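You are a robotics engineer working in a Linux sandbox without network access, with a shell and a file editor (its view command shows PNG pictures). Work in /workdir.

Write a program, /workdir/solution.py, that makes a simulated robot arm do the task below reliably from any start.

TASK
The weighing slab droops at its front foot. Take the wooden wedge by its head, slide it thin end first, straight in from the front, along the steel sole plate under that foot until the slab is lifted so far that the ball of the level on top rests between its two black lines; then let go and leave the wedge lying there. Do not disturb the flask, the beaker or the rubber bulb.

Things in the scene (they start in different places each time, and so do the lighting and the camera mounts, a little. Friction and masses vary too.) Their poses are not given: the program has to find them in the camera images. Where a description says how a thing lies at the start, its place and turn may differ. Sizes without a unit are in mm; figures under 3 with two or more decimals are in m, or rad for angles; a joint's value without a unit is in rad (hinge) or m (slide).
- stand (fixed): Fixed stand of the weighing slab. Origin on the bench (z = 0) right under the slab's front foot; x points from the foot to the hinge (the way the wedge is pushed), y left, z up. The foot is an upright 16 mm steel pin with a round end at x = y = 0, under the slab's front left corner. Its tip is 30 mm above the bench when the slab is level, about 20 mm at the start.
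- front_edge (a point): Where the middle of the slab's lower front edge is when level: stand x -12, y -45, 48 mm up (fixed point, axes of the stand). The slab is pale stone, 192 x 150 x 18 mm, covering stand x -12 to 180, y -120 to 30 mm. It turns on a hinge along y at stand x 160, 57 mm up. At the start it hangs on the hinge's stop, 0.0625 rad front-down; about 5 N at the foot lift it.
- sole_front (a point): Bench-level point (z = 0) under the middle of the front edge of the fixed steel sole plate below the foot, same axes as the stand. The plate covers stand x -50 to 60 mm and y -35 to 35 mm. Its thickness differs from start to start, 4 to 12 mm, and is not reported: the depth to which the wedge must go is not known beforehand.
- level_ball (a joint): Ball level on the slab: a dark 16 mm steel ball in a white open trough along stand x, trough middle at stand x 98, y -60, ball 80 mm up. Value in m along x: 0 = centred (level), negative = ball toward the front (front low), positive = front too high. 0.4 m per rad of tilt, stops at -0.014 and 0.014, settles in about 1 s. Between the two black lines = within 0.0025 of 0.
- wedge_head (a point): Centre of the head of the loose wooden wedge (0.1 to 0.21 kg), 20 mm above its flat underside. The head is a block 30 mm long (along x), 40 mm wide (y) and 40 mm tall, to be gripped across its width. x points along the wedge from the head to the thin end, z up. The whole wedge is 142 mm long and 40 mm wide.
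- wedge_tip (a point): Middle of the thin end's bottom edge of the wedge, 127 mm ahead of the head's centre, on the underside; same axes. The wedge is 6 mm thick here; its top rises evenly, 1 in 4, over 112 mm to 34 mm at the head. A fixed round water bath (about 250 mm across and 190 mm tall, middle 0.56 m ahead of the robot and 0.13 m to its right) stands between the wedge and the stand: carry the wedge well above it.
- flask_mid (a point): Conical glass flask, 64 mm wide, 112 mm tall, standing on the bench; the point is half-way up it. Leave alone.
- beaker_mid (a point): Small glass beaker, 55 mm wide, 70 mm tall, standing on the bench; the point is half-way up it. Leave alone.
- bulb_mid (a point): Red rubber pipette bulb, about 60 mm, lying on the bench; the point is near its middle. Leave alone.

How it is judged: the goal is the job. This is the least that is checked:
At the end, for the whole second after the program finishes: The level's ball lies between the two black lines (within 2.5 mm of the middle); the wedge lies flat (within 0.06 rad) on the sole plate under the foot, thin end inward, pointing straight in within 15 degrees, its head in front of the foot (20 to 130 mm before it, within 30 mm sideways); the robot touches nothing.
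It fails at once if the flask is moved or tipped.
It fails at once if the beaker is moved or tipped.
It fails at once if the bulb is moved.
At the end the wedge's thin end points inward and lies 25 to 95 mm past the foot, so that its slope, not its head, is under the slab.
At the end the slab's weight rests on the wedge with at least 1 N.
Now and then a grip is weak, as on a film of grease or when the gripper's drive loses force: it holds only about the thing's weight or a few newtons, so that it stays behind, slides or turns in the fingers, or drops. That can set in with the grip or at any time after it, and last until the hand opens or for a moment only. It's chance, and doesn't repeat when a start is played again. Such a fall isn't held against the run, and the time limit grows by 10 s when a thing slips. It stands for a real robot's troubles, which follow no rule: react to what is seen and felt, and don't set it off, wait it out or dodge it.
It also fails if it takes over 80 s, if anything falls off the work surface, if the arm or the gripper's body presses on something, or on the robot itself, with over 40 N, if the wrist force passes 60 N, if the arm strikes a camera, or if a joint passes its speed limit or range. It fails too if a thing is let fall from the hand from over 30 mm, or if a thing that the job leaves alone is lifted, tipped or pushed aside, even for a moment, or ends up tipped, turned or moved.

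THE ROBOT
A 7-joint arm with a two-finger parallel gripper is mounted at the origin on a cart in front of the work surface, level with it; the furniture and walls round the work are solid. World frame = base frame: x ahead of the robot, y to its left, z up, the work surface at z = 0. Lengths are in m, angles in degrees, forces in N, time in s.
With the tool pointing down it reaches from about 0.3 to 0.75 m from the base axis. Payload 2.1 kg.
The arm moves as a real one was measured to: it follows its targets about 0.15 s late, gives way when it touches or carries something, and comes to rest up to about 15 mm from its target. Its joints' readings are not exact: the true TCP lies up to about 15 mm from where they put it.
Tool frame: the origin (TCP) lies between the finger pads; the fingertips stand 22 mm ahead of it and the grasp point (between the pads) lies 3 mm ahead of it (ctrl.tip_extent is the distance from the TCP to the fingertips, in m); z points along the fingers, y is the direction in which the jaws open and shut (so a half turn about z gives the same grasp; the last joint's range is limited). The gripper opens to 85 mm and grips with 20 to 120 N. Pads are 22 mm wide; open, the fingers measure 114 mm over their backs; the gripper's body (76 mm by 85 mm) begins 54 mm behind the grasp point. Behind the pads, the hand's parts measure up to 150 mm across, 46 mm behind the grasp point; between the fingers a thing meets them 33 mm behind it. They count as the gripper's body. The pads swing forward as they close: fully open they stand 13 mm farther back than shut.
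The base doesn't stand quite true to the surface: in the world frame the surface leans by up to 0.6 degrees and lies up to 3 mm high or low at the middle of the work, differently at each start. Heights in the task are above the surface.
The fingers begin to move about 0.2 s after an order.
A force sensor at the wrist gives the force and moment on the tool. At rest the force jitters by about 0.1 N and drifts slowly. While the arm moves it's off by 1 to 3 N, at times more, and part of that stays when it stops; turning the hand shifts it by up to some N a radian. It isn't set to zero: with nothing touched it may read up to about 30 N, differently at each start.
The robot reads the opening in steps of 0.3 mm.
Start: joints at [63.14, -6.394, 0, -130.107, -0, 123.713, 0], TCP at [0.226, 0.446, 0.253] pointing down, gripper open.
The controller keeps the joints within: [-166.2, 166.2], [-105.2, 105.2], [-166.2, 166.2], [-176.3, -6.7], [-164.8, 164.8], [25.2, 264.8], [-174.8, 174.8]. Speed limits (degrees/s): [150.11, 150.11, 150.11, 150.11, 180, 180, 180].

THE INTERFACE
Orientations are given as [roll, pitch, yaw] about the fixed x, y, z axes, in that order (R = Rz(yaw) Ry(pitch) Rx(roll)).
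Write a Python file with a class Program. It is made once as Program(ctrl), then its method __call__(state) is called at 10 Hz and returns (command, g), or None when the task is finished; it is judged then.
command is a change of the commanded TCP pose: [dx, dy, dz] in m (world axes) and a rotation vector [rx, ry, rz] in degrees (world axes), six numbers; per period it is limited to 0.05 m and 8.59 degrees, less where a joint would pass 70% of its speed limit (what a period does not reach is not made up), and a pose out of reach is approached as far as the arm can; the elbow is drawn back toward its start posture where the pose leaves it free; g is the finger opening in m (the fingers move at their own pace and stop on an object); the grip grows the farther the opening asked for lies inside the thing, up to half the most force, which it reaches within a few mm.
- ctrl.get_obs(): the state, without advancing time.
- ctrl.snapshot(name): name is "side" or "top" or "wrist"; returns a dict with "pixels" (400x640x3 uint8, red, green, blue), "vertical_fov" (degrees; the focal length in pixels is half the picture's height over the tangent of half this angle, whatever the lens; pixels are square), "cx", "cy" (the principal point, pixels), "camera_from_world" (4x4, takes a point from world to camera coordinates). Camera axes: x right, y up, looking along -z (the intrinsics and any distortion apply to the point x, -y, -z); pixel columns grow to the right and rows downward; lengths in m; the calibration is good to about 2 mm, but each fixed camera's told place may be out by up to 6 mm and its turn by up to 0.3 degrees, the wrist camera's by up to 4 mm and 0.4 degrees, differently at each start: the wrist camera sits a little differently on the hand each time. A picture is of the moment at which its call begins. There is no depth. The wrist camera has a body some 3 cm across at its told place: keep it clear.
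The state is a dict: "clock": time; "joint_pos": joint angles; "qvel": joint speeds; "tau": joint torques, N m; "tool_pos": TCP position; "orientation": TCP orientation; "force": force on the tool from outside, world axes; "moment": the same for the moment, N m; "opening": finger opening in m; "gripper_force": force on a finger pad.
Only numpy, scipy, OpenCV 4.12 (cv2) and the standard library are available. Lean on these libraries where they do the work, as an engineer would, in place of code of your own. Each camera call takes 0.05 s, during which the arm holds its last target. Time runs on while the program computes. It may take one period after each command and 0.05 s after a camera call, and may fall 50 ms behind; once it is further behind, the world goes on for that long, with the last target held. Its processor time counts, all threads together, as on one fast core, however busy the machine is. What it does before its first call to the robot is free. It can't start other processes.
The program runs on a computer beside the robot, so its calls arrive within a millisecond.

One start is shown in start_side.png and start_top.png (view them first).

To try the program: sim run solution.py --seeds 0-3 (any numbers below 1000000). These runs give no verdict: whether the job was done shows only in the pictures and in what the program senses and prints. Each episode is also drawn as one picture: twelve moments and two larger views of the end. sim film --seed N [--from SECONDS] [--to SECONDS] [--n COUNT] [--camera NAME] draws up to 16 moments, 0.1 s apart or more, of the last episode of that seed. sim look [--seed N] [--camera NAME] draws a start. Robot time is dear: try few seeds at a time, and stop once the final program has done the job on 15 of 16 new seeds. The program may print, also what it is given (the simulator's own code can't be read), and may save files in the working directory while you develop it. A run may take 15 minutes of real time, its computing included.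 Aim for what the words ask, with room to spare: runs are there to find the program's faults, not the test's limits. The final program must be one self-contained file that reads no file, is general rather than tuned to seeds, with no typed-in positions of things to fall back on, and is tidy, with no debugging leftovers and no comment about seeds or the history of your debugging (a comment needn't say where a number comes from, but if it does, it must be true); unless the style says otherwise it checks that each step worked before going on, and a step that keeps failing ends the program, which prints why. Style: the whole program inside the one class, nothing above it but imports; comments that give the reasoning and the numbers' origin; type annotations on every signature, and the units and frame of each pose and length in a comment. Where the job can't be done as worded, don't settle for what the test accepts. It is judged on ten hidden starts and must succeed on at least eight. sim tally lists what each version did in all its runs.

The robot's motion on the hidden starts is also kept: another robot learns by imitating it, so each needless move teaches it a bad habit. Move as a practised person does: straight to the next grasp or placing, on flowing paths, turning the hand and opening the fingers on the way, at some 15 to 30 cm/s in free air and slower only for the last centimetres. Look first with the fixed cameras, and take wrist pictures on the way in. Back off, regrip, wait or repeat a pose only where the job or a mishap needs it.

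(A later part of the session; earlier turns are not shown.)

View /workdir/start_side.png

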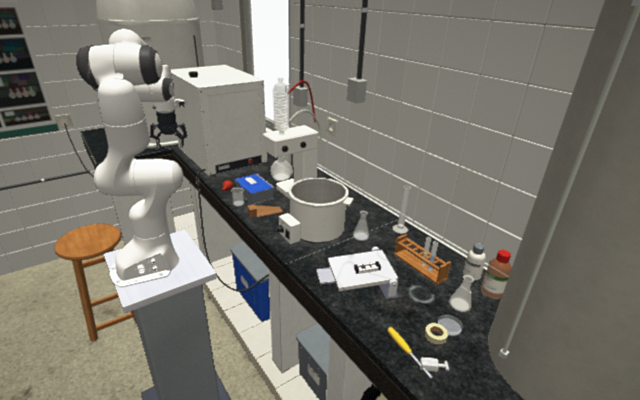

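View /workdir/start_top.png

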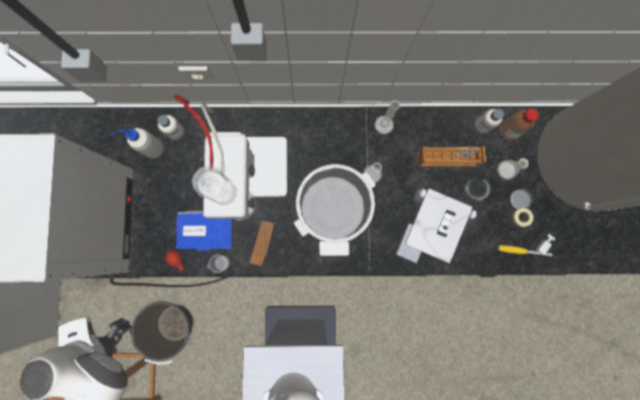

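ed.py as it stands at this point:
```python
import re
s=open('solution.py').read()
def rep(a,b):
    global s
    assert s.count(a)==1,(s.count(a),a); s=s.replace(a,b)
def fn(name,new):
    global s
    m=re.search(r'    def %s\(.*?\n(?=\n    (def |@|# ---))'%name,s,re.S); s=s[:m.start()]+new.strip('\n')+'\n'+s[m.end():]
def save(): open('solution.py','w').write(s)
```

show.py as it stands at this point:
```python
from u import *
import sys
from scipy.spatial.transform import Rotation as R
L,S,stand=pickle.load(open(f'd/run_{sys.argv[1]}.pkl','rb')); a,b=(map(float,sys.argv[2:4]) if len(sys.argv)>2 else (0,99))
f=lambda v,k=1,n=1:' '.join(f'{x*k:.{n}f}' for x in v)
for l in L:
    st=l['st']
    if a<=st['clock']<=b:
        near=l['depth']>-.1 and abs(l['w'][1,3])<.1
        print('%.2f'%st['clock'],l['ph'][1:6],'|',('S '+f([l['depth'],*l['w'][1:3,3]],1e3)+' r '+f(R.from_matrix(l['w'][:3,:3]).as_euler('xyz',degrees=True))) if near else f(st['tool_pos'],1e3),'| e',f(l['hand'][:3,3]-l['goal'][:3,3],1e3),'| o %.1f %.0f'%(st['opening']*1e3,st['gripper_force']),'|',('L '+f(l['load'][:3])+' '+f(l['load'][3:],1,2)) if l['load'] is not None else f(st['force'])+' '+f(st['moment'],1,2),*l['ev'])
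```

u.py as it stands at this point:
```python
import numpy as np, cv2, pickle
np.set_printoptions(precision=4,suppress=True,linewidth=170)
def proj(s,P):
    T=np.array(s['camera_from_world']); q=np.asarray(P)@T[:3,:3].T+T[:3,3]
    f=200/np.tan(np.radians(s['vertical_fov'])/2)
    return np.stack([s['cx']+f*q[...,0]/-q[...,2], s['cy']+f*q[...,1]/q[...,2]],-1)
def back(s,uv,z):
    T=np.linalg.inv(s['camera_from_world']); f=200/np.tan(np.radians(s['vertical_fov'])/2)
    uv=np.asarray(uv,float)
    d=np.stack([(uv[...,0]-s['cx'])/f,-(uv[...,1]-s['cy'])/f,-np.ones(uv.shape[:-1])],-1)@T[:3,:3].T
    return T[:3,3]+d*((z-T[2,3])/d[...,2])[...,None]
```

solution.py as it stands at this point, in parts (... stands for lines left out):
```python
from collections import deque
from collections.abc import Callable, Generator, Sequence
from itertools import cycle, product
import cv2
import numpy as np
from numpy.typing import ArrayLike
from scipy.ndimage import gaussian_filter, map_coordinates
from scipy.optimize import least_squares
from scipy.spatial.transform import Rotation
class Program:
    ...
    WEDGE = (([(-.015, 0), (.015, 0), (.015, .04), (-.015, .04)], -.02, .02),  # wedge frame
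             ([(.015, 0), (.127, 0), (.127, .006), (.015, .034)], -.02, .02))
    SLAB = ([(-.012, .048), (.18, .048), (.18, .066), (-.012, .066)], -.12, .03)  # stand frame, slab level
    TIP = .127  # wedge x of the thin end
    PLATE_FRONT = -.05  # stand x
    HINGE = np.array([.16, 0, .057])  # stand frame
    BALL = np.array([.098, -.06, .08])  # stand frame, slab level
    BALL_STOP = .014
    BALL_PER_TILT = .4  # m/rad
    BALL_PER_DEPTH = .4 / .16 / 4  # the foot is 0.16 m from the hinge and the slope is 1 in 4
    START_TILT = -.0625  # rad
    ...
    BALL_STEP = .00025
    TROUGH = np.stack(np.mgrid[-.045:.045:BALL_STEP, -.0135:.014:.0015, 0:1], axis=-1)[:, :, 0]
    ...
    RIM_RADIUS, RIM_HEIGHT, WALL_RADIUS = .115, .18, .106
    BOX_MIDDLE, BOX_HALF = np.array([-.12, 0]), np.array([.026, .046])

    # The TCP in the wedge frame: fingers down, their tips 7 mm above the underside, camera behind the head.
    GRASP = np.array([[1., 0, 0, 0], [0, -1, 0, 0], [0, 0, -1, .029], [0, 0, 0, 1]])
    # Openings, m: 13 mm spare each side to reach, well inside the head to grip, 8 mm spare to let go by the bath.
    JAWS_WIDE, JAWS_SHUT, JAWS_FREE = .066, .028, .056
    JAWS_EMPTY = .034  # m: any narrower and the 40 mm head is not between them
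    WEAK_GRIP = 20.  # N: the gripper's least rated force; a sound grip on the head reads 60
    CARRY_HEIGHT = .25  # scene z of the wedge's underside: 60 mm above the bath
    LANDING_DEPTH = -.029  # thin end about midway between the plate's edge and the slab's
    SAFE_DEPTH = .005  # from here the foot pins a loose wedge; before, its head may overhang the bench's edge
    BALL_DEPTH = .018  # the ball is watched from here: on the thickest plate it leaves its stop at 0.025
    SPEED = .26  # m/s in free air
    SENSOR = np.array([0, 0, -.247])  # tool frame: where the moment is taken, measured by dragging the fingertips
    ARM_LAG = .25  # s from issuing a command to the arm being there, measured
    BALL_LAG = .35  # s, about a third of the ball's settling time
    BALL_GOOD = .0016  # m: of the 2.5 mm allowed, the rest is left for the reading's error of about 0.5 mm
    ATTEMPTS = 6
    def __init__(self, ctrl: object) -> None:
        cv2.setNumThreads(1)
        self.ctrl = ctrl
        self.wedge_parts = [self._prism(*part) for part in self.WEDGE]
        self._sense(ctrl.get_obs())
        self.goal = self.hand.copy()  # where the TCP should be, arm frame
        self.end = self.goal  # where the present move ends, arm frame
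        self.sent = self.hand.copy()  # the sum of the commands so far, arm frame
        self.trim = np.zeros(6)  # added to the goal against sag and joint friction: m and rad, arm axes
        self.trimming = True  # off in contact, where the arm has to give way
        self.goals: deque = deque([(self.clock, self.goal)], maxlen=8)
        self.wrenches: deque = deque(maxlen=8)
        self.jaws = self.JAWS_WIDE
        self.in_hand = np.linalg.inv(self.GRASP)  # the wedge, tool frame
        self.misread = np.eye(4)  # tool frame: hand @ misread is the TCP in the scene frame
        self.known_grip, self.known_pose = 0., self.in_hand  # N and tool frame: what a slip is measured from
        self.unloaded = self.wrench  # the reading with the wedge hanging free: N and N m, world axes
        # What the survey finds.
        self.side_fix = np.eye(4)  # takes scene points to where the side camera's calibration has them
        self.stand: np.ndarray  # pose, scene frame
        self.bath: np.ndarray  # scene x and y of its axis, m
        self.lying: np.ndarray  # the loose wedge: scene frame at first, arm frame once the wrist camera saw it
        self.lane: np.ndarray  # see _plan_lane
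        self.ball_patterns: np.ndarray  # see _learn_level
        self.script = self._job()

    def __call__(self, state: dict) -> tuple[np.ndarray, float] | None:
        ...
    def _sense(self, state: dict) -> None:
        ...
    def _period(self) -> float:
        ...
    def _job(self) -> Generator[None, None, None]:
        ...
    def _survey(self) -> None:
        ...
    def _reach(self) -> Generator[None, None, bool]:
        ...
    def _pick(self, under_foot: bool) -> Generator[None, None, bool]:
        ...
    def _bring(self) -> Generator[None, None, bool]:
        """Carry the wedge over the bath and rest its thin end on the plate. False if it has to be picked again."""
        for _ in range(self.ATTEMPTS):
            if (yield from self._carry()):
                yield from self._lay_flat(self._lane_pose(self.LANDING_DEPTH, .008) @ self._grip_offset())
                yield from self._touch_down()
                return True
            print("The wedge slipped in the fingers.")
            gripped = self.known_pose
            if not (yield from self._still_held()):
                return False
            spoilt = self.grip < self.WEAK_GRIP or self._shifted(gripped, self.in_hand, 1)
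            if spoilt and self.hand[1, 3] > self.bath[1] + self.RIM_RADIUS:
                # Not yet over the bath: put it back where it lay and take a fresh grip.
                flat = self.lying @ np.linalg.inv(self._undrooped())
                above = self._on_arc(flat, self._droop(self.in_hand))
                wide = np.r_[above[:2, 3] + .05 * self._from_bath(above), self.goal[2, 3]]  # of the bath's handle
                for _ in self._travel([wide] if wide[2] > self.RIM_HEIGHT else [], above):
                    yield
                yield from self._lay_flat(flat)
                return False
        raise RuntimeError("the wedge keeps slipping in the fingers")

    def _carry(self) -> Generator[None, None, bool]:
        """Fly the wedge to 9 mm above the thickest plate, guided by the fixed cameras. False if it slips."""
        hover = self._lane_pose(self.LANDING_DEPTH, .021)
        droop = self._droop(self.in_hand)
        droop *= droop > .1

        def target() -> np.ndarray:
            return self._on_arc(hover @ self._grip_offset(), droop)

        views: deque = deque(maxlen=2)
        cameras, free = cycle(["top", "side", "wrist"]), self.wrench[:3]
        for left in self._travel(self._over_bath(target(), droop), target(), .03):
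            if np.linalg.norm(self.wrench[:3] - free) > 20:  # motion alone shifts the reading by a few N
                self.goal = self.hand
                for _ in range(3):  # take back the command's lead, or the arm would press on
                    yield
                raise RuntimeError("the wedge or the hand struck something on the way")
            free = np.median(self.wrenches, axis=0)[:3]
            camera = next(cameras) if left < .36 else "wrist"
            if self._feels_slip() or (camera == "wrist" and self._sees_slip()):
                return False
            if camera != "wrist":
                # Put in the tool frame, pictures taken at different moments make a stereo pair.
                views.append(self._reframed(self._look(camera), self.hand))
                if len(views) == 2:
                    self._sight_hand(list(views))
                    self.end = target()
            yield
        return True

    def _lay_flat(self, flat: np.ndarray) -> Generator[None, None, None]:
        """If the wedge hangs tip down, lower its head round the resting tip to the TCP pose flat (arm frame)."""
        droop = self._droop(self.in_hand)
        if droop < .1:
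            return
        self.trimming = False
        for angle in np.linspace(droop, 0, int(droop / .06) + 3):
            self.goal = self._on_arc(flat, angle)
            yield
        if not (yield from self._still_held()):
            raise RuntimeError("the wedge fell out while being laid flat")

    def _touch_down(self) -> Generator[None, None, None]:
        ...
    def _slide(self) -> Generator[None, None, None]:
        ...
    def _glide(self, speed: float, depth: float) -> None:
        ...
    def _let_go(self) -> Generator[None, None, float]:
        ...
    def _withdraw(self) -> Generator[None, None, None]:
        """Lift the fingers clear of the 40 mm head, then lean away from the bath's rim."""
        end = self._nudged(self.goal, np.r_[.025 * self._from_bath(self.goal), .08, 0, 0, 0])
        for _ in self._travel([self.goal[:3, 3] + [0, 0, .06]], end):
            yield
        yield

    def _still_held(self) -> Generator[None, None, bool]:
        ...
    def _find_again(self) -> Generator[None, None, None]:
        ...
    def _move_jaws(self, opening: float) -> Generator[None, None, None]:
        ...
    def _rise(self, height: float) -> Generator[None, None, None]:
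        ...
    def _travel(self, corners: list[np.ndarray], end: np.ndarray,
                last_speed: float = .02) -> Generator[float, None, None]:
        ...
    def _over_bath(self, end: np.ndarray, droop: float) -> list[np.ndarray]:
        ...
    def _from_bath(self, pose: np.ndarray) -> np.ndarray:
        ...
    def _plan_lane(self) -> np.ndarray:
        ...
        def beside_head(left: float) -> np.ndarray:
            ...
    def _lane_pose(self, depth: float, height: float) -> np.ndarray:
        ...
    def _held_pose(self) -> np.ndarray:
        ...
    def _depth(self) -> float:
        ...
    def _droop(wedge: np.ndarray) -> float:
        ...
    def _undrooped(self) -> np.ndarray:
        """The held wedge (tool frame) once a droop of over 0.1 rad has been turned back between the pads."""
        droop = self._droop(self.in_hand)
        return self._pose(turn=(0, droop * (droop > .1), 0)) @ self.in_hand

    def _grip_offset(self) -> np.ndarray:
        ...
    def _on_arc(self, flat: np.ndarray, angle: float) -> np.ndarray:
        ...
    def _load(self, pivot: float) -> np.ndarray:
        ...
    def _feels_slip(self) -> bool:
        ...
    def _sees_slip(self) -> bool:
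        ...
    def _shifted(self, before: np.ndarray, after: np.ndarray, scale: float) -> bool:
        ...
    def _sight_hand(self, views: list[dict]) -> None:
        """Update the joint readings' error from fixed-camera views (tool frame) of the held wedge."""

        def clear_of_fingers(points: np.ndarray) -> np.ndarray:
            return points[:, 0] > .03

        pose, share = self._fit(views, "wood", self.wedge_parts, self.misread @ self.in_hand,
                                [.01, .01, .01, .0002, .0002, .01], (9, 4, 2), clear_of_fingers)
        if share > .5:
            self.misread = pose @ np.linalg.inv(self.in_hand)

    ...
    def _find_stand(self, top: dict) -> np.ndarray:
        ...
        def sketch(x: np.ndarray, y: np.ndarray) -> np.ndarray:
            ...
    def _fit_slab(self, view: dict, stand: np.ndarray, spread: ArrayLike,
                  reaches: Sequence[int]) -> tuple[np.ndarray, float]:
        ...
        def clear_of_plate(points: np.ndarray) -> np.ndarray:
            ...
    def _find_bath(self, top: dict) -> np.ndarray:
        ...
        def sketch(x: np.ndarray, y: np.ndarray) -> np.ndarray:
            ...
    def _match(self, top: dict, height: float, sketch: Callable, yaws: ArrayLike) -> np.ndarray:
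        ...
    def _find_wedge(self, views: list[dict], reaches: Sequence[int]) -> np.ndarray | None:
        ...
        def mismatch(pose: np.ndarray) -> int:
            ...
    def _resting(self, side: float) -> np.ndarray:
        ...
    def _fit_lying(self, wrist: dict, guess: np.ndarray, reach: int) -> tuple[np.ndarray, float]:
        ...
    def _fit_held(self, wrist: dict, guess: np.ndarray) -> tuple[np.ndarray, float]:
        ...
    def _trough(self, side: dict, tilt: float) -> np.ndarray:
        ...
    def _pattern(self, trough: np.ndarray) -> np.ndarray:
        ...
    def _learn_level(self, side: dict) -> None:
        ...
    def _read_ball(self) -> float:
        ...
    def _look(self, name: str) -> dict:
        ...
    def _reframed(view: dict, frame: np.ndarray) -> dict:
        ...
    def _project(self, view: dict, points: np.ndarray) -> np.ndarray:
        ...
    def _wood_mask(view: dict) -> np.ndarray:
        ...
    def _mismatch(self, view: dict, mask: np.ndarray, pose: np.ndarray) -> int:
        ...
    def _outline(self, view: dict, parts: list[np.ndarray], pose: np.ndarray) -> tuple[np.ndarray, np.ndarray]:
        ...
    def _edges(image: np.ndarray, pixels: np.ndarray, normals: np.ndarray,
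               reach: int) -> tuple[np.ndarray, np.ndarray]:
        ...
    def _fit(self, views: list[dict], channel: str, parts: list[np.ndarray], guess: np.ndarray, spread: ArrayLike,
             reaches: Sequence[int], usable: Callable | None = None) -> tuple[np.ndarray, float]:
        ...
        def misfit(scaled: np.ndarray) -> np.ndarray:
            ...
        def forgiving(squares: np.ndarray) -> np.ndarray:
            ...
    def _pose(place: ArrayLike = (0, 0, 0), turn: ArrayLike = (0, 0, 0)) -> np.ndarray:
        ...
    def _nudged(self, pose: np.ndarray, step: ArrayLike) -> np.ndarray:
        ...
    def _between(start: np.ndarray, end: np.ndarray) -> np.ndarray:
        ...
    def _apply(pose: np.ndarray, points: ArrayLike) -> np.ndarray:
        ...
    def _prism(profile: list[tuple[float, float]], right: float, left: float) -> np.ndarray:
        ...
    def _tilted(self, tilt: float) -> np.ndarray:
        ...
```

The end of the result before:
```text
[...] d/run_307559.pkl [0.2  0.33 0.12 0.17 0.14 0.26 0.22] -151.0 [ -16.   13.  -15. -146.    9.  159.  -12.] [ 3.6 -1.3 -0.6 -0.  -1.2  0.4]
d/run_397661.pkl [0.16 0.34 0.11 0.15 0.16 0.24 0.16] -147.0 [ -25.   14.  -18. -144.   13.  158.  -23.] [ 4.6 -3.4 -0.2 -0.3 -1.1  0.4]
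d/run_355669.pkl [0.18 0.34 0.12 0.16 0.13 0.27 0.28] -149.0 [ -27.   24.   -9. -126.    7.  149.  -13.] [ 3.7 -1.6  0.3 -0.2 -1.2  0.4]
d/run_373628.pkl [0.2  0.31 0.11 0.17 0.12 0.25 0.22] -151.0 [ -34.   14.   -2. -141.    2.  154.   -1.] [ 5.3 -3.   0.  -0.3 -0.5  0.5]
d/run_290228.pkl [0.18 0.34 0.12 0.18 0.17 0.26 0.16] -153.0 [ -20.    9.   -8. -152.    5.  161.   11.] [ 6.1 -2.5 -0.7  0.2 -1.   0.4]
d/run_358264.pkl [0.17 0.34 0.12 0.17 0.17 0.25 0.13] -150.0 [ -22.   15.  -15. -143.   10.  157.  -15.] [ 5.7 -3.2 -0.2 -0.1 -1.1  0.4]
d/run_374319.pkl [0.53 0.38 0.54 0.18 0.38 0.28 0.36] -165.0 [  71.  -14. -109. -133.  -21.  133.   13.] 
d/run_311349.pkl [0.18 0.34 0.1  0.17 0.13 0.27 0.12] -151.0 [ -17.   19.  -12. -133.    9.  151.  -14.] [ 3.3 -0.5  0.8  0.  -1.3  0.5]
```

```bash
cd /workdir; python - <<'E'
from ed import *
rep('''                yield from self._lay_flat(self._lane_pose(self.LANDING_DEPTH, .008) @ self._grip_offset())
                yield from self._touch_down()
                return True
''','''                if self._droop(self.in_hand) < self.DROOPED:
                    yield from self._touch_down()
                    return True
                yield from self._lay_flat(self._lane_pose(self.LANDING_DEPTH, .004) @ self._grip_offset())
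                continue
''')
rep('''        if droop < .1:
            return
        self.trimming = False
        for angle in np.linspace(droop, 0, int(droop / .06) + 3):
''','''        if droop < self.DROOPED:
            return
        # Stay half a second at the end, while the trim builds up the force that turns the wedge in the pads.
        for angle in np.r_[np.arange(droop, 0, -.05), np.zeros(5)]:
''')
rep("droop *= droop > .1","droop *= droop > self.DROOPED")
rep("droop * (droop > .1)","droop * (droop > self.DROOPED)")
rep("once a droop of over 0.1 rad has been","once a large droop has been")
rep('''    CARRY_HEIGHT =''','''    DROOPED = .1  # rad: a smaller droop in the fingers is made up by pitching the hand
    CARRY_HEIGHT =''')
save()
s=open('devdroop.py').read(); tail=s[s.index("    first=True; once"):].replace('*.5*u','*.3*u')
open('devdroop.py','w').write(open('solution.py').read()+open('harness.txt').read()+tail)
E
sim run devdroop.py --seeds 19 | tee o.txt; python show.py $(awk '/log /{print $2}' o.txt) 11 18 | cut -c1-160 | awk 'NR%2==0'; sed -n '13,62p;425,560p' solution.py
```

```text
seed 19: ran (23.53 s, 0.28 s of it while the program computed)
  peaks (forces smoothed over 0.04 s; joint_speed as a share of its limit): {'wrist_N': 8.06, 'joint_speed': 0.54}
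  printed:
    The wedge slipped in the fingers.
    held True droop 6.650445846369498 [-0.00129626  0.0021858   0.00649419] 58.743101866857614
    held True droop 1.5334261938895375 [0.00185026 0.00166344 0.00793386] 60.02649128437042
    release t=18.8 depth 53 head [-74.  -0.   4.] [-0.3 -0.7  0.1] droop 3.2 lane [0. 0. 0.]
    Done: the ball rests -1.5 mm from the middle.
    end t=20.5
    TRUTH ball -1.2 (line gap 22.6)
    log 345529
seed 19 drawn, picture: /workdir/pics/film_32_19.png
1 run
11.23 carry | S -36.9 -3.8 48.4 r -1.3 7.9 -1.4 | e -6.4 3.5 11.8 | o 39.7 59 | L 1.1 -0.1 -1.6 0.23 0.10 0.06 fit2 [-23.4 -19.9  46.4] [-6.7  0.1] 0.64
11.48 lay_f | S -32.5 -4.9 34.9 r -1.0 7.5 -1.1 | e -3.4 -2.9 22.3 | o 39.7 59 | L 0.1 -0.6 -0.2 0.30 0.00 0.11
11.68 lay_f | S -26.3 -0.1 24.7 r -0.0 6.4 -0.6 | e 5.0 -5.2 20.5 | o 39.0 60 | L -0.3 1.0 4.4 0.29 -0.11 0.07
11.88 lay_f | S -26.0 1.1 11.2 r -0.0 6.2 -0.3 | e 6.0 -4.3 7.1 | o 39.0 60 | L -1.9 -0.7 6.0 0.22 -0.05 0.09
12.08 lay_f | S -26.6 0.8 6.6 r 0.0 6.2 -0.3 | e 5.4 -4.2 2.4 | o 39.0 60 | L -2.5 -0.2 7.2 0.17 -0.09 0.06
12.28 still | S -26.5 1.3 5.9 r 0.3 6.2 -0.4 | e 5.6 -4.0 1.7 | o 39.0 60 | L 0.3 -0.2 5.3 0.11 -0.03 0.02
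12.48 carry | S -20.9 2.3 3.0 r 0.5 1.0 -0.5 | e 5.4 -3.4 -5.7 | o 39.0 60 | L 0.6 -0.9 7.0 0.13 -0.03 0.06 fit1 [ 1.1  1.7 36.9] [-1.5 -0. ] 0.95
12.83 carry | S -15.9 -6.4 13.5 r 0.4 1.0 -0.1 | e 6.0 -8.6 -38.3 | o 39.0 60 | L 1.4 -0.3 1.8 0.13 0.01 0.03 fit1 [ 1.1  1.7 37.2] [-2.9 -0. ] 0.95
13.13 carry | S -23.4 -5.2 34.0 r 0.2 0.1 1.0 | e 0.5 -5.4 9.9 | o 39.0 60 | L 0.5 0.3 -1.4 0.08 0.09 -0.02 fit2 [-11.  -13.   39.1] [-1.5  0.6] 0.90
13.43 touch | S -40.0 -3.1 25.4 r 0.1 3.0 1.3 | e -8.8 4.4 7.4 | o 39.0 60 | L -0.6 0.3 -3.5 0.05 0.05 -0.03
13.63 touch | S -40.3 -1.6 16.4 r -0.1 2.9 1.3 | e -8.0 5.8 2.5 | o 39.0 60 | L -0.3 -0.2 -0.4 0.08 -0.15 0.04
13.83 touch | S -37.3 -1.1 12.4 r -0.1 2.4 0.9 | e -5.9 4.4 2.6 | o 39.0 60 | L 0.3 0.0 0.1 -0.00 0.11 0.00
14.03 touch | S -33.3 -0.8 10.5 r -0.0 1.9 0.5 | e -3.2 2.1 4.8 | o 39.0 60 | L -0.1 -0.1 1.2 -0.01 0.04 0.01
14.28 slide | S -29.0 0.3 8.7 r 0.1 1.3 0.2 | e -8.6 8.5 0.8 | o 39.0 61 | L -0.5 0.4 3.4 -0.15 0.10 -0.07 fit1 [ 1.   1.7 37.2] [-3.1 -0. ] 0.95
14.58 slide | S -18.5 0.5 9.2 r 0.2 0.8 -0.1 | e -14.5 14.3 1.8 | o 39.0 60 | L 0.1 -0.1 -0.2 0.03 0.07 0.01 fit1 [ 0.9  1.7 37.2] [-3.3 -0. ] 0.95
14.88 slide | S 4.0 0.6 7.3 r 0.2 0.1 -0.5 | e -11.4 11.7 1.5 | o 39.0 60 | L 0.1 -0.4 0.8 0.09 0.18 0.04 fit1 [ 0.8  1.7 37.1] [-3.5 -0. ] 0.95
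15.18 slide | S 18.7 1.4 7.0 r 0.2 0.3 -0.7 | e -9.3 11.1 1.9 | o 39.0 61 | L -5.5 0.2 3.9 -0.18 -0.17 -0.02 fit1 [ 0.9  1.7 37.1] [-3.1 -0. ] 0.95
15.48 slide | S 29.3 2.2 7.4 r 0.3 0.5 -0.8 | e -4.5 8.4 2.5 | o 39.0 61 | L -5.6 0.5 3.9 -0.21 -0.21 -0.04 ball -14.0
15.78 slide | S 37.4 1.9 6.7 r 0.2 0.3 -0.6 | e -0.2 4.8 1.9 | o 39.0 61 | L -4.6 0.1 4.2 -0.09 -0.15 0.01 fit1 [ 1.   1.7 37.1] [-3.1 -0. ] 0.95
16.08 slide | S 40.5 1.2 6.4 r 0.0 0.1 -0.3 | e -0.9 5.1 2.0 | o 39.0 61 | L -4.8 0.6 4.1 -0.21 -0.28 -0.05 ball -10.8
16.38 slide | S 43.4 0.6 6.0 r -0.1 -0.0 -0.0 | e -1.9 5.6 2.1 | o 39.0 61 | L -4.7 -0.2 4.1 -0.00 -0.22 0.04 fit1 [ 1.   1.7 37.1] [-3.1 -0. ] 0.95
16.68 slide | S 47.5 0.2 5.6 r -0.2 -0.2 0.2 | e -1.0 4.2 2.1 | o 39.0 61 | L -4.6 0.4 3.8 -0.14 -0.27 -0.02 ball -6.5
16.98 slide | S 50.0 -0.2 5.2 r -0.3 -0.3 0.4 | e -0.4 3.2 2.2 | o 39.0 61 | L -4.8 -0.2 4.2 0.05 -0.31 0.02 ball -4.5
17.28 slide | S 50.4 -0.4 5.1 r -0.3 -0.3 0.5 | e -1.3 3.8 2.4 | o 39.0 61 | L -4.7 -0.1 4.4 0.05 -0.28 0.00 ball -3.0
17.58 slide | S 51.0 -0.5 5.1 r -0.3 -0.4 0.5 | e -1.9 4.1 2.8 | o 39.0 61 | L -4.6 -0.1 3.9 0.10 -0.34 0.03 ball -2.8
17.88 slide | S 51.3 -0.3 5.0 r -0.3 -0.4 0.4 | e -2.5 4.8 3.1 | o 39.0 61 | L -4.7 0.0 4.4 0.10 -0.33 0.04 ball -2.5
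class Program:
    """Level the weighing slab by sliding the wooden wedge under its front foot.

    The fixed cameras find wedge, stand and bath. The wrist camera guides the grasp and then watches for slips.
    The held wedge hides the plate from it, so the fixed cameras guide the landing. The force sensor keeps the
    wedge flat on the plate, and the ball, seen by the side camera, says when to stop.

    Units: m, rad, N and s unless stated; image positions in pixels. Poses are 4x4 matrices. Frames:
      arm    the world as the joint readings give it (up to 15 mm out); commands and wrist pictures are in it
      scene  the world as the top camera gives it; the side camera is registered to it on the slab
      tool   at the TCP, z along the fingers, y across the jaws
      wedge  on the underside below the head's centre, x toward the thin end, z up
      stand  on the bench below the foot, x toward the hinge, z up
    "Depth" is how far the wedge's thin end lies past the foot.
    """

    # Sizes from the task, m. A convex part is (x-z profile, least y, greatest y).
    WEDGE = (([(-.015, 0), (.015, 0), (.015, .04), (-.015, .04)], -.02, .02),  # wedge frame
             ([(.015, 0), (.127, 0), (.127, .006), (.015, .034)], -.02, .02))
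    SLAB = ([(-.012, .048), (.18, .048), (.18, .066), (-.012, .066)], -.12, .03)  # stand frame, slab level
    TIP = .127  # wedge x of the thin end
    PLATE_FRONT = -.05  # stand x
    HINGE = np.array([.16, 0, .057])  # stand frame
    BALL = np.array([.098, -.06, .08])  # stand frame, slab level
    BALL_STOP = .014
    BALL_PER_TILT = .4  # m/rad
    BALL_PER_DEPTH = .4 / .16 / 4  # the foot is 0.16 m from the hinge and the slope is 1 in 4
    START_TILT = -.0625  # rad

    # Points on the level at the ball's height, m from the trough's middle, slab axes.
    BALL_STEP = .00025
    TROUGH = np.stack(np.mgrid[-.045:.045:BALL_STEP, -.0135:.014:.0015, 0:1], axis=-1)[:, :, 0]

    # The bath's shape, measured in pictures, m: rim, wall, and the control box on the side facing the robot
    # (middle and half sizes, from the bath's axis, scene axes).
    RIM_RADIUS, RIM_HEIGHT, WALL_RADIUS = .115, .18, .106
    BOX_MIDDLE, BOX_HALF = np.array([-.12, 0]), np.array([.026, .046])

    # The TCP in the wedge frame: fingers down, their tips 7 mm above the underside, camera behind the head.
    GRASP = np.array([[1., 0, 0, 0], [0, -1, 0, 0], [0, 0, -1, .029], [0, 0, 0, 1]])
    # Openings, m: 13 mm spare each side to reach, well inside the head to grip, 8 mm spare to let go by the bath.
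    JAWS_WIDE, JAWS_SHUT, JAWS_FREE = .066, .028, .056
    JAWS_EMPTY = .034  # m: any narrower and the 40 mm head is not between them
    WEAK_GRIP = 20.  # N: the gripper's least rated force; a sound grip on the head reads 60
    DROOPED = .1  # rad: a smaller droop in the fingers is made up by pitching the hand
    CARRY_HEIGHT = .25  # scene z of the wedge's underside: 60 mm above the bath
    LANDING_DEPTH = -.029  # thin end about midway between the plate's edge and the slab's
    SAFE_DEPTH = .005  # from here the foot pins a loose wedge; before, its head may overhang the bench's edge
    BALL_DEPTH = .018  # the ball is watched from here: on the thickest plate it leaves its stop at 0.025
    SPEED = .26  # m/s in free air
        if pose is None:
            raise RuntimeError("the wedge fell and is not to be seen lying on the bench")
        # The fingers need bare bench, which is dark, on both sides of the head. Glassware and fittings are bright.
        beside = np.mgrid[-.012:.012:5j, .034:.06:5j, 0:1].reshape(3, -1).T
        for side in (1, -1):
            uv = self._project(above, self._apply(pose, beside * [1, side, 1]))
            if pose[2, 2] > .5 and np.mean(map_coordinates(above["grey"], uv.T[::-1], order=1) > 130) > .5:
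                raise RuntimeError("the wedge fell too close to something else to be gripped safely")
        self.lying = pose

    # ---------------------------------------------------------------- motion

    def _move_jaws(self, opening: float) -> Generator[None, None, None]:
        """Order an opening (m) and wait until the fingers have reached it or stopped on the wedge."""
        self.jaws, start, before = opening, self.clock, np.inf
        while abs(self.opening - opening) > .003 and (self.clock < start + .45 or abs(self.opening - before) > .0005):
            before = self.opening
            yield

    def _rise(self, height: float) -> Generator[None, None, None]:
        """Lift the TCP straight up to this height (m, arm frame) if it is lower."""
        if self.goal[2, 3] < height:
            for _ in self._travel([], self._nudged(self.goal, [0, 0, height - self.goal[2, 3], 0, 0, 0])):
                yield

    def _travel(self, corners: list[np.ndarray], end: np.ndarray,
                last_speed: float = .02) -> Generator[float, None, None]:
        """Move the goal round rounded corners to the pose end (arm frame), yielding the way left (m).

        The caller may change self.end meanwhile; the change is blended in.
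        """
        start, self.end = self.goal, end
        knots = np.array([start[:3, 3], *corners, end[:3, 3]])
        path = [knots[:1]]
        u = np.linspace(0, 1, 12)[:, None]
        for before, corner, after in zip(knots, knots[1:], knots[2:]):
            legs = np.array([before - corner, after - corner])
            lengths = np.linalg.norm(legs, axis=1, keepdims=True) + 1e-9
            back, ahead = legs / lengths * np.minimum(.09, lengths / 2)
            path.append(corner + (1 - u) ** 2 * back + u ** 2 * ahead)
        path = np.vstack([*path, knots[-1:]])
        along = np.r_[0, np.cumsum(np.linalg.norm(np.diff(path, axis=0), axis=1) + 1e-9)]
        turn = self._between(start, end)[3:]
        # The turn peaks at twice its mean rate: keep that under 1.4 rad/s.
        top_speed = min(self.SPEED, max(.7 * along[-1] / (np.linalg.norm(turn) + 1e-9), last_speed))
        done, speed, change = 0., 0., np.zeros(6)
        while done < along[-1]:
            # Gather speed at 0.6 m/s^2 and lose it at 0.3 m/s^2.
            period = self._period()
            braking = np.sqrt(last_speed ** 2 + 2 * .3 * max(along[-1] - done - speed * period / 2, 0))
            speed = min(top_speed, speed + .6 * period, braking)
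            done = min(done + speed * period, along[-1])
            place = np.array([np.interp(done, along, axis) for axis in path.T])
            # The hand turns in mid-path, so it leaves and arrives square.
            phase = np.clip((done / along[-1] - .05) / .75, 0, 1)
            change += (1 if done == along[-1] else .4) * (self._between(end, self.end) - change)
            step = np.r_[place - start[:3, 3], turn * phase ** 2 * (3 - 2 * phase)]
            self.goal = self._nudged(self._nudged(start, step), change)
            yield along[-1] - done

    def _over_bath(self, end: np.ndarray, droop: float) -> list[np.ndarray]:
        """Corners of the TCP's way to the pose end (arm frame), with the wedge hanging by droop (rad)."""
        self.trimming = True
        start = self.goal
        step = self._between(start, end)
        height = self.CARRY_HEIGHT + self.GRASP[2, 3] + self.TIP * np.sin(droop)
        final = end[:3, 3] + [0, 0, .04]
        if np.linalg.norm(step[:2]) < .08:
            return [final] if abs(step[2]) < .04 else []
        # Where on the straight line, drawn on past both ends, would the bath be too near? Its handles reach
        # 0.14 m from its axis; add half the wedge, or the hand to the rim, and 30 mm for the arm's errors.
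        near = []
        for share in np.linspace(-.2, 1.12, 45):
            pose = self._nudged(start, np.r_[share * step[:3], np.clip(share, 0, 1) * step[3:]])
            spine = self._apply(pose, np.outer(np.linspace(0, self.TIP, 5), [1, 0, 0]))
            gaps = np.linalg.norm(spine[:, :2] - self.bath, axis=1)
            if gaps.min() < .19 or gaps[0] < .215:
                near.append(np.r_[pose[:2, 3], height])
        near = near or [np.r_[start[:2, 3] + step[:2] / 2, height]]
        if start[2, 3] > self.RIM_HEIGHT:
            return [np.r_[start[:2, 3], height], near[-1], final]
        return [start[:3, 3] + [0, 0, .04], near[0], near[-1], final]

    def _from_bath(self, pose: np.ndarray) -> np.ndarray:
        """The level unit vector (x, y) from the bath's axis toward a pose (arm frame)."""
        away = pose[:2, 3] - self.bath
        return away / np.linalg.norm(away)

    def _plan_lane(self) -> np.ndarray:
        """Choose the way in: stand y at the foot (m), and the turn from stand x at landing and at the end (rad).

        It is dead straight unless the hand would come within 12 mm of the bath. Then the head keeps to the right
        as little as it must, ending at most 11 degrees askew with the foot at least 10 mm inside the wedge's edge.
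        """
        lanes = np.stack(np.meshgrid(np.linspace(0, -.01, 6), np.radians(np.arange(21)), np.radians(np.arange(12))),
                         axis=-1).reshape(-1, 3)
        depths = np.linspace(self.LANDING_DEPTH, .08, 23)
        yaw = lanes[:, 1:2] + (lanes[:, 2:] - lanes[:, 1:2]) * np.interp(depths, [self.LANDING_DEPTH, .04], [0, 1])

        def beside_head(left: float) -> np.ndarray:
            """The point at wedge y = left (m) for each lane and depth, from the bath's axis in scene axes."""
            x = (depths - self.TIP) * np.cos(yaw) - left * np.sin(yaw)
            y = (depths - self.TIP) * np.sin(yaw) + left * np.cos(yaw) + lanes[:, :1]
            return self._apply(self.stand, np.stack([x, y, 0 * x], axis=-1))[..., :2] - self.bath

        # The knuckle is a disc of 15 mm radius. With the jaws on the head it reaches 68 mm from the TCP at its
        # widest and 62 mm at the height of the box.
        wall = np.linalg.norm(beside_head(.053), axis=-1) - self.WALL_RADIUS
        out = np.abs(beside_head(.047) - self.BOX_MIDDLE) - self.BOX_HALF
        box = np.linalg.norm(np.maximum(out, 0), axis=-1) + np.minimum(out.max(axis=-1), 0)
        room = np.minimum(wall, box).min(axis=1) - .015
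        cost = lanes @ [-12, 1, 1] + .5 * np.abs(lanes[:, 1] - lanes[:, 2]) + 100 * np.maximum(.012 - room, 0)
        return lanes[np.argmin(cost)]

    def _lane_pose(self, depth: float, height: float) -> np.ndarray:
        """The wedge's pose (scene frame) in the lane at this depth and height above the bench (m)."""
        yaw = np.interp(depth, [self.LANDING_DEPTH, .04], self.lane[1:])
        return self.stand @ self._pose((0, self.lane[0], height), (0, 0, yaw)) @ self._pose((depth - self.TIP, 0, 0))

    # ---------------------------------------------------------------- the wedge in the hand

    def _held_pose(self) -> np.ndarray:
        """The held wedge, scene frame."""
        return self.hand @ self.misread @ self.in_hand

    def _depth(self) -> float:
        """Stand x of the held wedge's thin end, m."""
        return self._apply(np.linalg.inv(self.stand) @ self._held_pose(), [self.TIP, 0, 0])[0]

    @staticmethod
    def _droop(wedge: np.ndarray) -> float:
        """How far (rad) the thin end points down, for a wedge pose in the tool frame."""
        return float(np.arctan2(wedge[2, 0], wedge[0, 0]))

    def _undrooped(self) -> np.ndarray:
        """The held wedge (tool frame) once a large droop has been turned back between the pads."""
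```

```bash
cd /workdir; python - <<'E'
from ed import *
rep('''                    self.end = target()
''','''                    self.end = target()
            if left < .06 and not self.sighted:
                raise RuntimeError("the fixed cameras do not show the held wedge, so it cannot be landed")
''')
rep('''            self.misread = pose @ np.linalg.inv(self.in_hand)''','''            self.misread, self.sighted = pose @ np.linalg.inv(self.in_hand), True''')
rep('''        self.known_grip, self.known_pose = 0.,''','''        self.sighted = False  # whether misread has been measured yet
        self.known_grip, self.known_pose = 0.,''')
rep("self._from_bath(self.goal), .08,","self._from_bath(self.goal), .066,")
rep("[self.goal[:3, 3] + [0, 0, .06]], end","[self.goal[:3, 3] + [0, 0, .054]], end")
rep("# from here the foot pins","# m: from here the foot pins"); rep("# the ball is watched from here:","# m: the ball is watched from here;"); rep("# thin end about midway","# m: thin end about midway")
save()
E
awk 'length>120' solution.py; grep -n "lambda\|dbg\|seed" solution.py; sim run solution.py --seeds 1000-1007
```

```text
seed 1000: ran (15.22 s, 0.37 s of it while the program computed)
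  peaks (forces smoothed over 0.04 s; joint_speed as a share of its limit): {'wrist_N': 9.32, 'joint_speed': 0.35}
  printed:
    Done: the ball rests -0.3 mm from the middle.
seed 1001: ran (14.75 s, 0.25 s of it while the program computed)
  peaks (forces smoothed over 0.04 s; joint_speed as a share of its limit): {'wrist_N': 8.37, 'joint_speed': 0.38}
  printed:
    Done: the ball rests +0.5 mm from the middle.
seed 1002: ran (15.2 s, 0.45 s of it while the program computed)
  peaks (forces smoothed over 0.04 s; joint_speed as a share of its limit): {'wrist_N': 8.68, 'joint_speed': 0.37}
  printed:
    Done: the ball rests +1.2 mm from the middle.
seed 1003: ran (33.3 s, 0.35 s of it while the program computed)
  peaks (forces smoothed over 0.04 s; joint_speed as a share of its limit): {'wrist_N': 8.43, 'joint_speed': 0.36}
  printed:
    The ball rests +10.5 mm from the middle: gripping again.
    The ball rests +9.8 mm from the middle: gripping again.
    The ball rests +9.8 mm from the middle: gripping again.
    The ball rests +9.8 mm from the middle: gripping again.
    The ball rests +9.8 mm from the middle: gripping again.
    The ball rests +9.6 mm from the middle: gripping again.
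    Giving up: the slab is not level after 6 grips
seed 1004: ran (14.47 s, 0.17 s of it while the program computed)
  peaks (forces smoothed over 0.04 s; joint_speed as a share of its limit): {'wrist_N': 8.46, 'joint_speed': 0.36}
  printed:
    Done: the ball rests -0.3 mm from the middle.
seed 1005: ran (15.38 s, 0.18 s of it while the program computed)
  peaks (forces smoothed over 0.04 s; joint_speed as a share of its limit): {'wrist_N': 8.34, 'joint_speed': 0.38}
  printed:
    Done: the ball rests -0.3 mm from the middle.
seed 1006: ran (15.04 s, 0.34 s of it while the program computed)
  peaks (forces smoothed over 0.04 s; joint_speed as a share of its limit): {'wrist_N': 6.69, 'joint_speed': 0.36}
  printed:
    Done: the ball rests +0.0 mm from the middle.
seed 1007: ran (14.8 s, 0.25 s of it while the program computed)
  peaks (forces smoothed over 0.04 s; joint_speed as a share of its limit): {'wrist_N': 8.12, 'joint_speed': 0.39}
  printed:
    Done: the ball rests +0.0 mm from the middle.
seed 1000 drawn, picture: /workdir/pics/film_40_1000.png
seed 1001 drawn, picture: /workdir/pics/film_40_1001.png
seed 1002 drawn, picture: /workdir/pics/film_40_1002.png
seed 1003 drawn, picture: /workdir/pics/film_40_1003.png
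seed 1004 drawn, picture: /workdir/pics/film_40_1004.png
seed 1005 drawn, picture: /workdir/pics/film_40_1005.png
seed 1006 drawn, picture: /workdir/pics/film_40_1006.png
seed 1007 drawn, picture: /workdir/pics/film_40_1007.png
8 run
```

View /workdir/pics/film_40_1003.png

```bash
cd /workdir; cat solution.py harness.txt > dev.py; echo "    ATTEMPTS=1" >> dev.py; sim run dev.py --seeds 1003 | tee o.txt; K=$(awk '/log /{print $2}' o.txt); python show.py $K 0 0; python show.py $K 8.5 13 | cut -c1-150; python - <<E
from u import *
from solution import Program as P
p=P.__new__(P)
G=lambda v:cv2.cvtColor(cv2.imdecode(v['pixels'],1),cv2.COLOR_RGB2GRAY).astype('f')
L,S,p.stand=pickle.load(open('d/run_$K.pkl','rb')); V=[v for t,n,v,h,w in S if n=='side']
c=np.int32(p._project(V[-1],p._apply(p.stand,p.BALL)))
a=np.hstack([cv2.resize(G(V[i])[c[1]-20:c[1]+30,c[0]-45:c[0]+35],None,fx=10,fy=10,interpolation=0) for i in (0,-1)])
b=np.hstack([p._trough({**V[-1],'grey':G(V[i])},t).T for i,t in ((0,-.0625),(-1,0),(-1,-.05),(-1,.025))])
cv2.imwrite('m.png',np.vstack([a,cv2.resize(b,(1600,150))]).astype('u1'))
E
```

View /workdir/m.png

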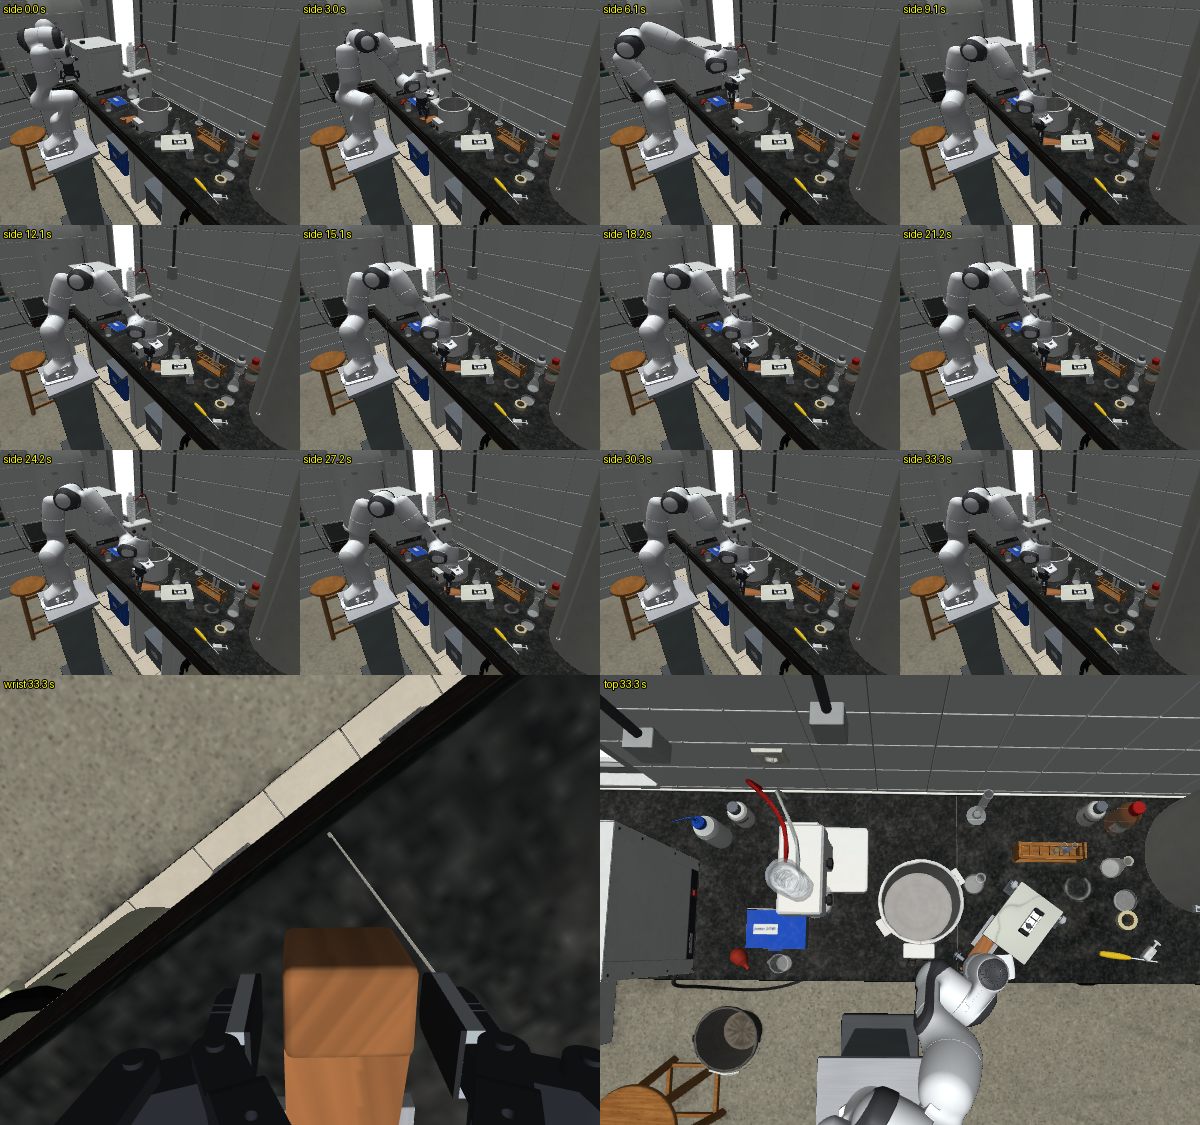

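```text
seed 1003: ran (11.82 s, 0.12 s of it while the program computed)
  peaks (forces smoothed over 0.04 s; joint_speed as a share of its limit): {'wrist_N': 8.45, 'joint_speed': 0.36}
  printed:
    release t=9.7 depth 28 head [-99.   0.  -1.] [0.4 0.2 0.4] droop -0.1 lane [0. 0. 0.]
    The ball rests +10.5 mm from the middle: gripping again.
    Giving up: the slab is not level after 1 grips
    log 341254
seed 1003 drawn, picture: /workdir/pics/film_41_1003.png
1 run
0.00 reach | 225.9 446.0 251.0 | e -2.6 5.3 1.0 | o 85.4 0 | L -0.1 -0.0 0.0 0.00 -0.01 0.01 fit1 [ 506.1 -341.9   -0. ] [  0.  -36.7] 1.00 fit1 [ 505.7 -339.7    4.9] [ -0.  -36.7] 0.74 fit2 [429.9  35.4  -7.9] [-0.   6.8] 0.92 fit2 [431.3  15.3  10.4] [0.  5.9] 0.61 fit2 [427.2  55.5  12.1] [0.  6.2] 0.56 fit2 [540.8  47.5  -8.9] [  -0.  -174.3] 0.73 fit2 [540.3  68.8  -3.4] [   0.  -174.1] 0.54 fit2 [543.6  27.4  11.7] [   0.  -173.5] 0.49
8.62 slide | S -26.3 0.5 -2.4 r 0.4 -0.5 -0.3 | e -14.7 12.1 -1.0 | o 39.7 60 | L -1.4 -0.1 2.3 -0.01 -0.13 0.00 fit1 [-0.6 -0.5 28.3] [ 0.4 -0. ] 0.9
8.78 slide | S -19.2 0.9 -0.7 r 0.5 -1.0 -0.3 | e -16.6 14.0 0.6 | o 39.7 60 | L -0.8 0.2 -0.3 -0.07 -0.17 -0.02 fit1 [-0.7 -0.5 28.3] [ 0.2 -0. ] 0.9
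8.93 slide | S -7.1 1.0 0.2 r 0.5 -1.6 -0.3 | e -14.3 12.7 1.8 | o 39.7 60 | L -0.7 0.1 0.1 -0.04 -0.16 -0.01 fit1 [-0.7 -0.5 28.3] [ 0.2 -0. ] 0.94
9.07 slide | S 2.9 1.0 -0.3 r 0.4 -1.3 -0.2 | e -13.4 12.2 1.7 | o 39.7 60 | L -0.4 0.0 -0.5 -0.01 -0.13 -0.01 fit1 [-0.7 -0.5 28.4] [ 0.2 -0. ] 0.94
9.22 slide | S 12.4 0.8 -0.7 r 0.4 -1.0 -0.0 | e -11.5 10.7 1.8 | o 39.7 60 | L -0.1 -0.1 -0.4 0.02 -0.03 0.02 fit1 [-0.7 -0.5 28.3] [ 0.2 -0. ] 0.94
9.38 slide | S 20.7 0.5 -1.4 r 0.3 -0.7 0.1 | e -9.3 8.9 1.6 | o 39.7 60 | L -0.6 0.5 -0.0 -0.13 -0.05 -0.04 fit1 [-0.8 -0.5 28.2] [ 0.1 -0. ] 0.94
9.53 slide | S 24.4 0.4 -1.2 r 0.3 -0.0 0.3 | e -8.1 8.0 2.1 | o 39.7 60 | L -5.2 -0.3 2.6 -0.02 -0.13 0.01 ball -14.0
9.68 move_ | S 27.6 0.5 -1.0 r 0.4 0.2 0.4 | e -1.8 3.4 2.3 | o 39.7 60 | L -5.4 -0.3 3.6 -0.00 -0.10 0.03 ball 10.2
9.82 move_ | S 31.4 0.6 -1.3 r 0.4 0.1 0.5 | e 1.4 1.3 2.0 | o 39.7 60 | L -5.6 0.3 4.5 -0.13 -0.20 -0.02
9.93 move_ | S 32.1 0.5 -1.4 r 0.4 0.1 0.6 | e 1.8 0.8 1.9 | o 39.7 60 | L -2.7 0.2 3.9 -0.10 -0.20 -0.02
10.03 move_ | S 32.2 0.1 -1.9 r 0.4 0.1 0.6 | e 1.8 0.4 1.4 | o 52.9 0 | L -0.3 0.1 1.4 -0.02 0.04 -0.01
10.12 let_g | S 32.4 -0.0 -2.5 r 0.4 0.2 0.7 | e 1.9 0.2 0.7 | o 55.9 0 | L 0.2 0.1 1.4 -0.01 0.14 -0.00 ball 10.5
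10.28 let_g | S 32.6 0.1 -3.0 r 0.4 0.2 0.9 | e 2.1 0.1 0.3 | o 55.9 0 | L 0.1 0.1 1.3 -0.02 0.09 -0.01 ball 10.5
10.43 job | S 32.7 0.1 -2.9 r 0.4 0.2 1.0 | e 0.0 -0.0 -0.0 | o 55.9 0 | L -0.3 -0.1 1.4 0.04 -0.00 0.02 ball 10.5 fit1 [ 432.9 -297.9    7. ] [  0.2
```

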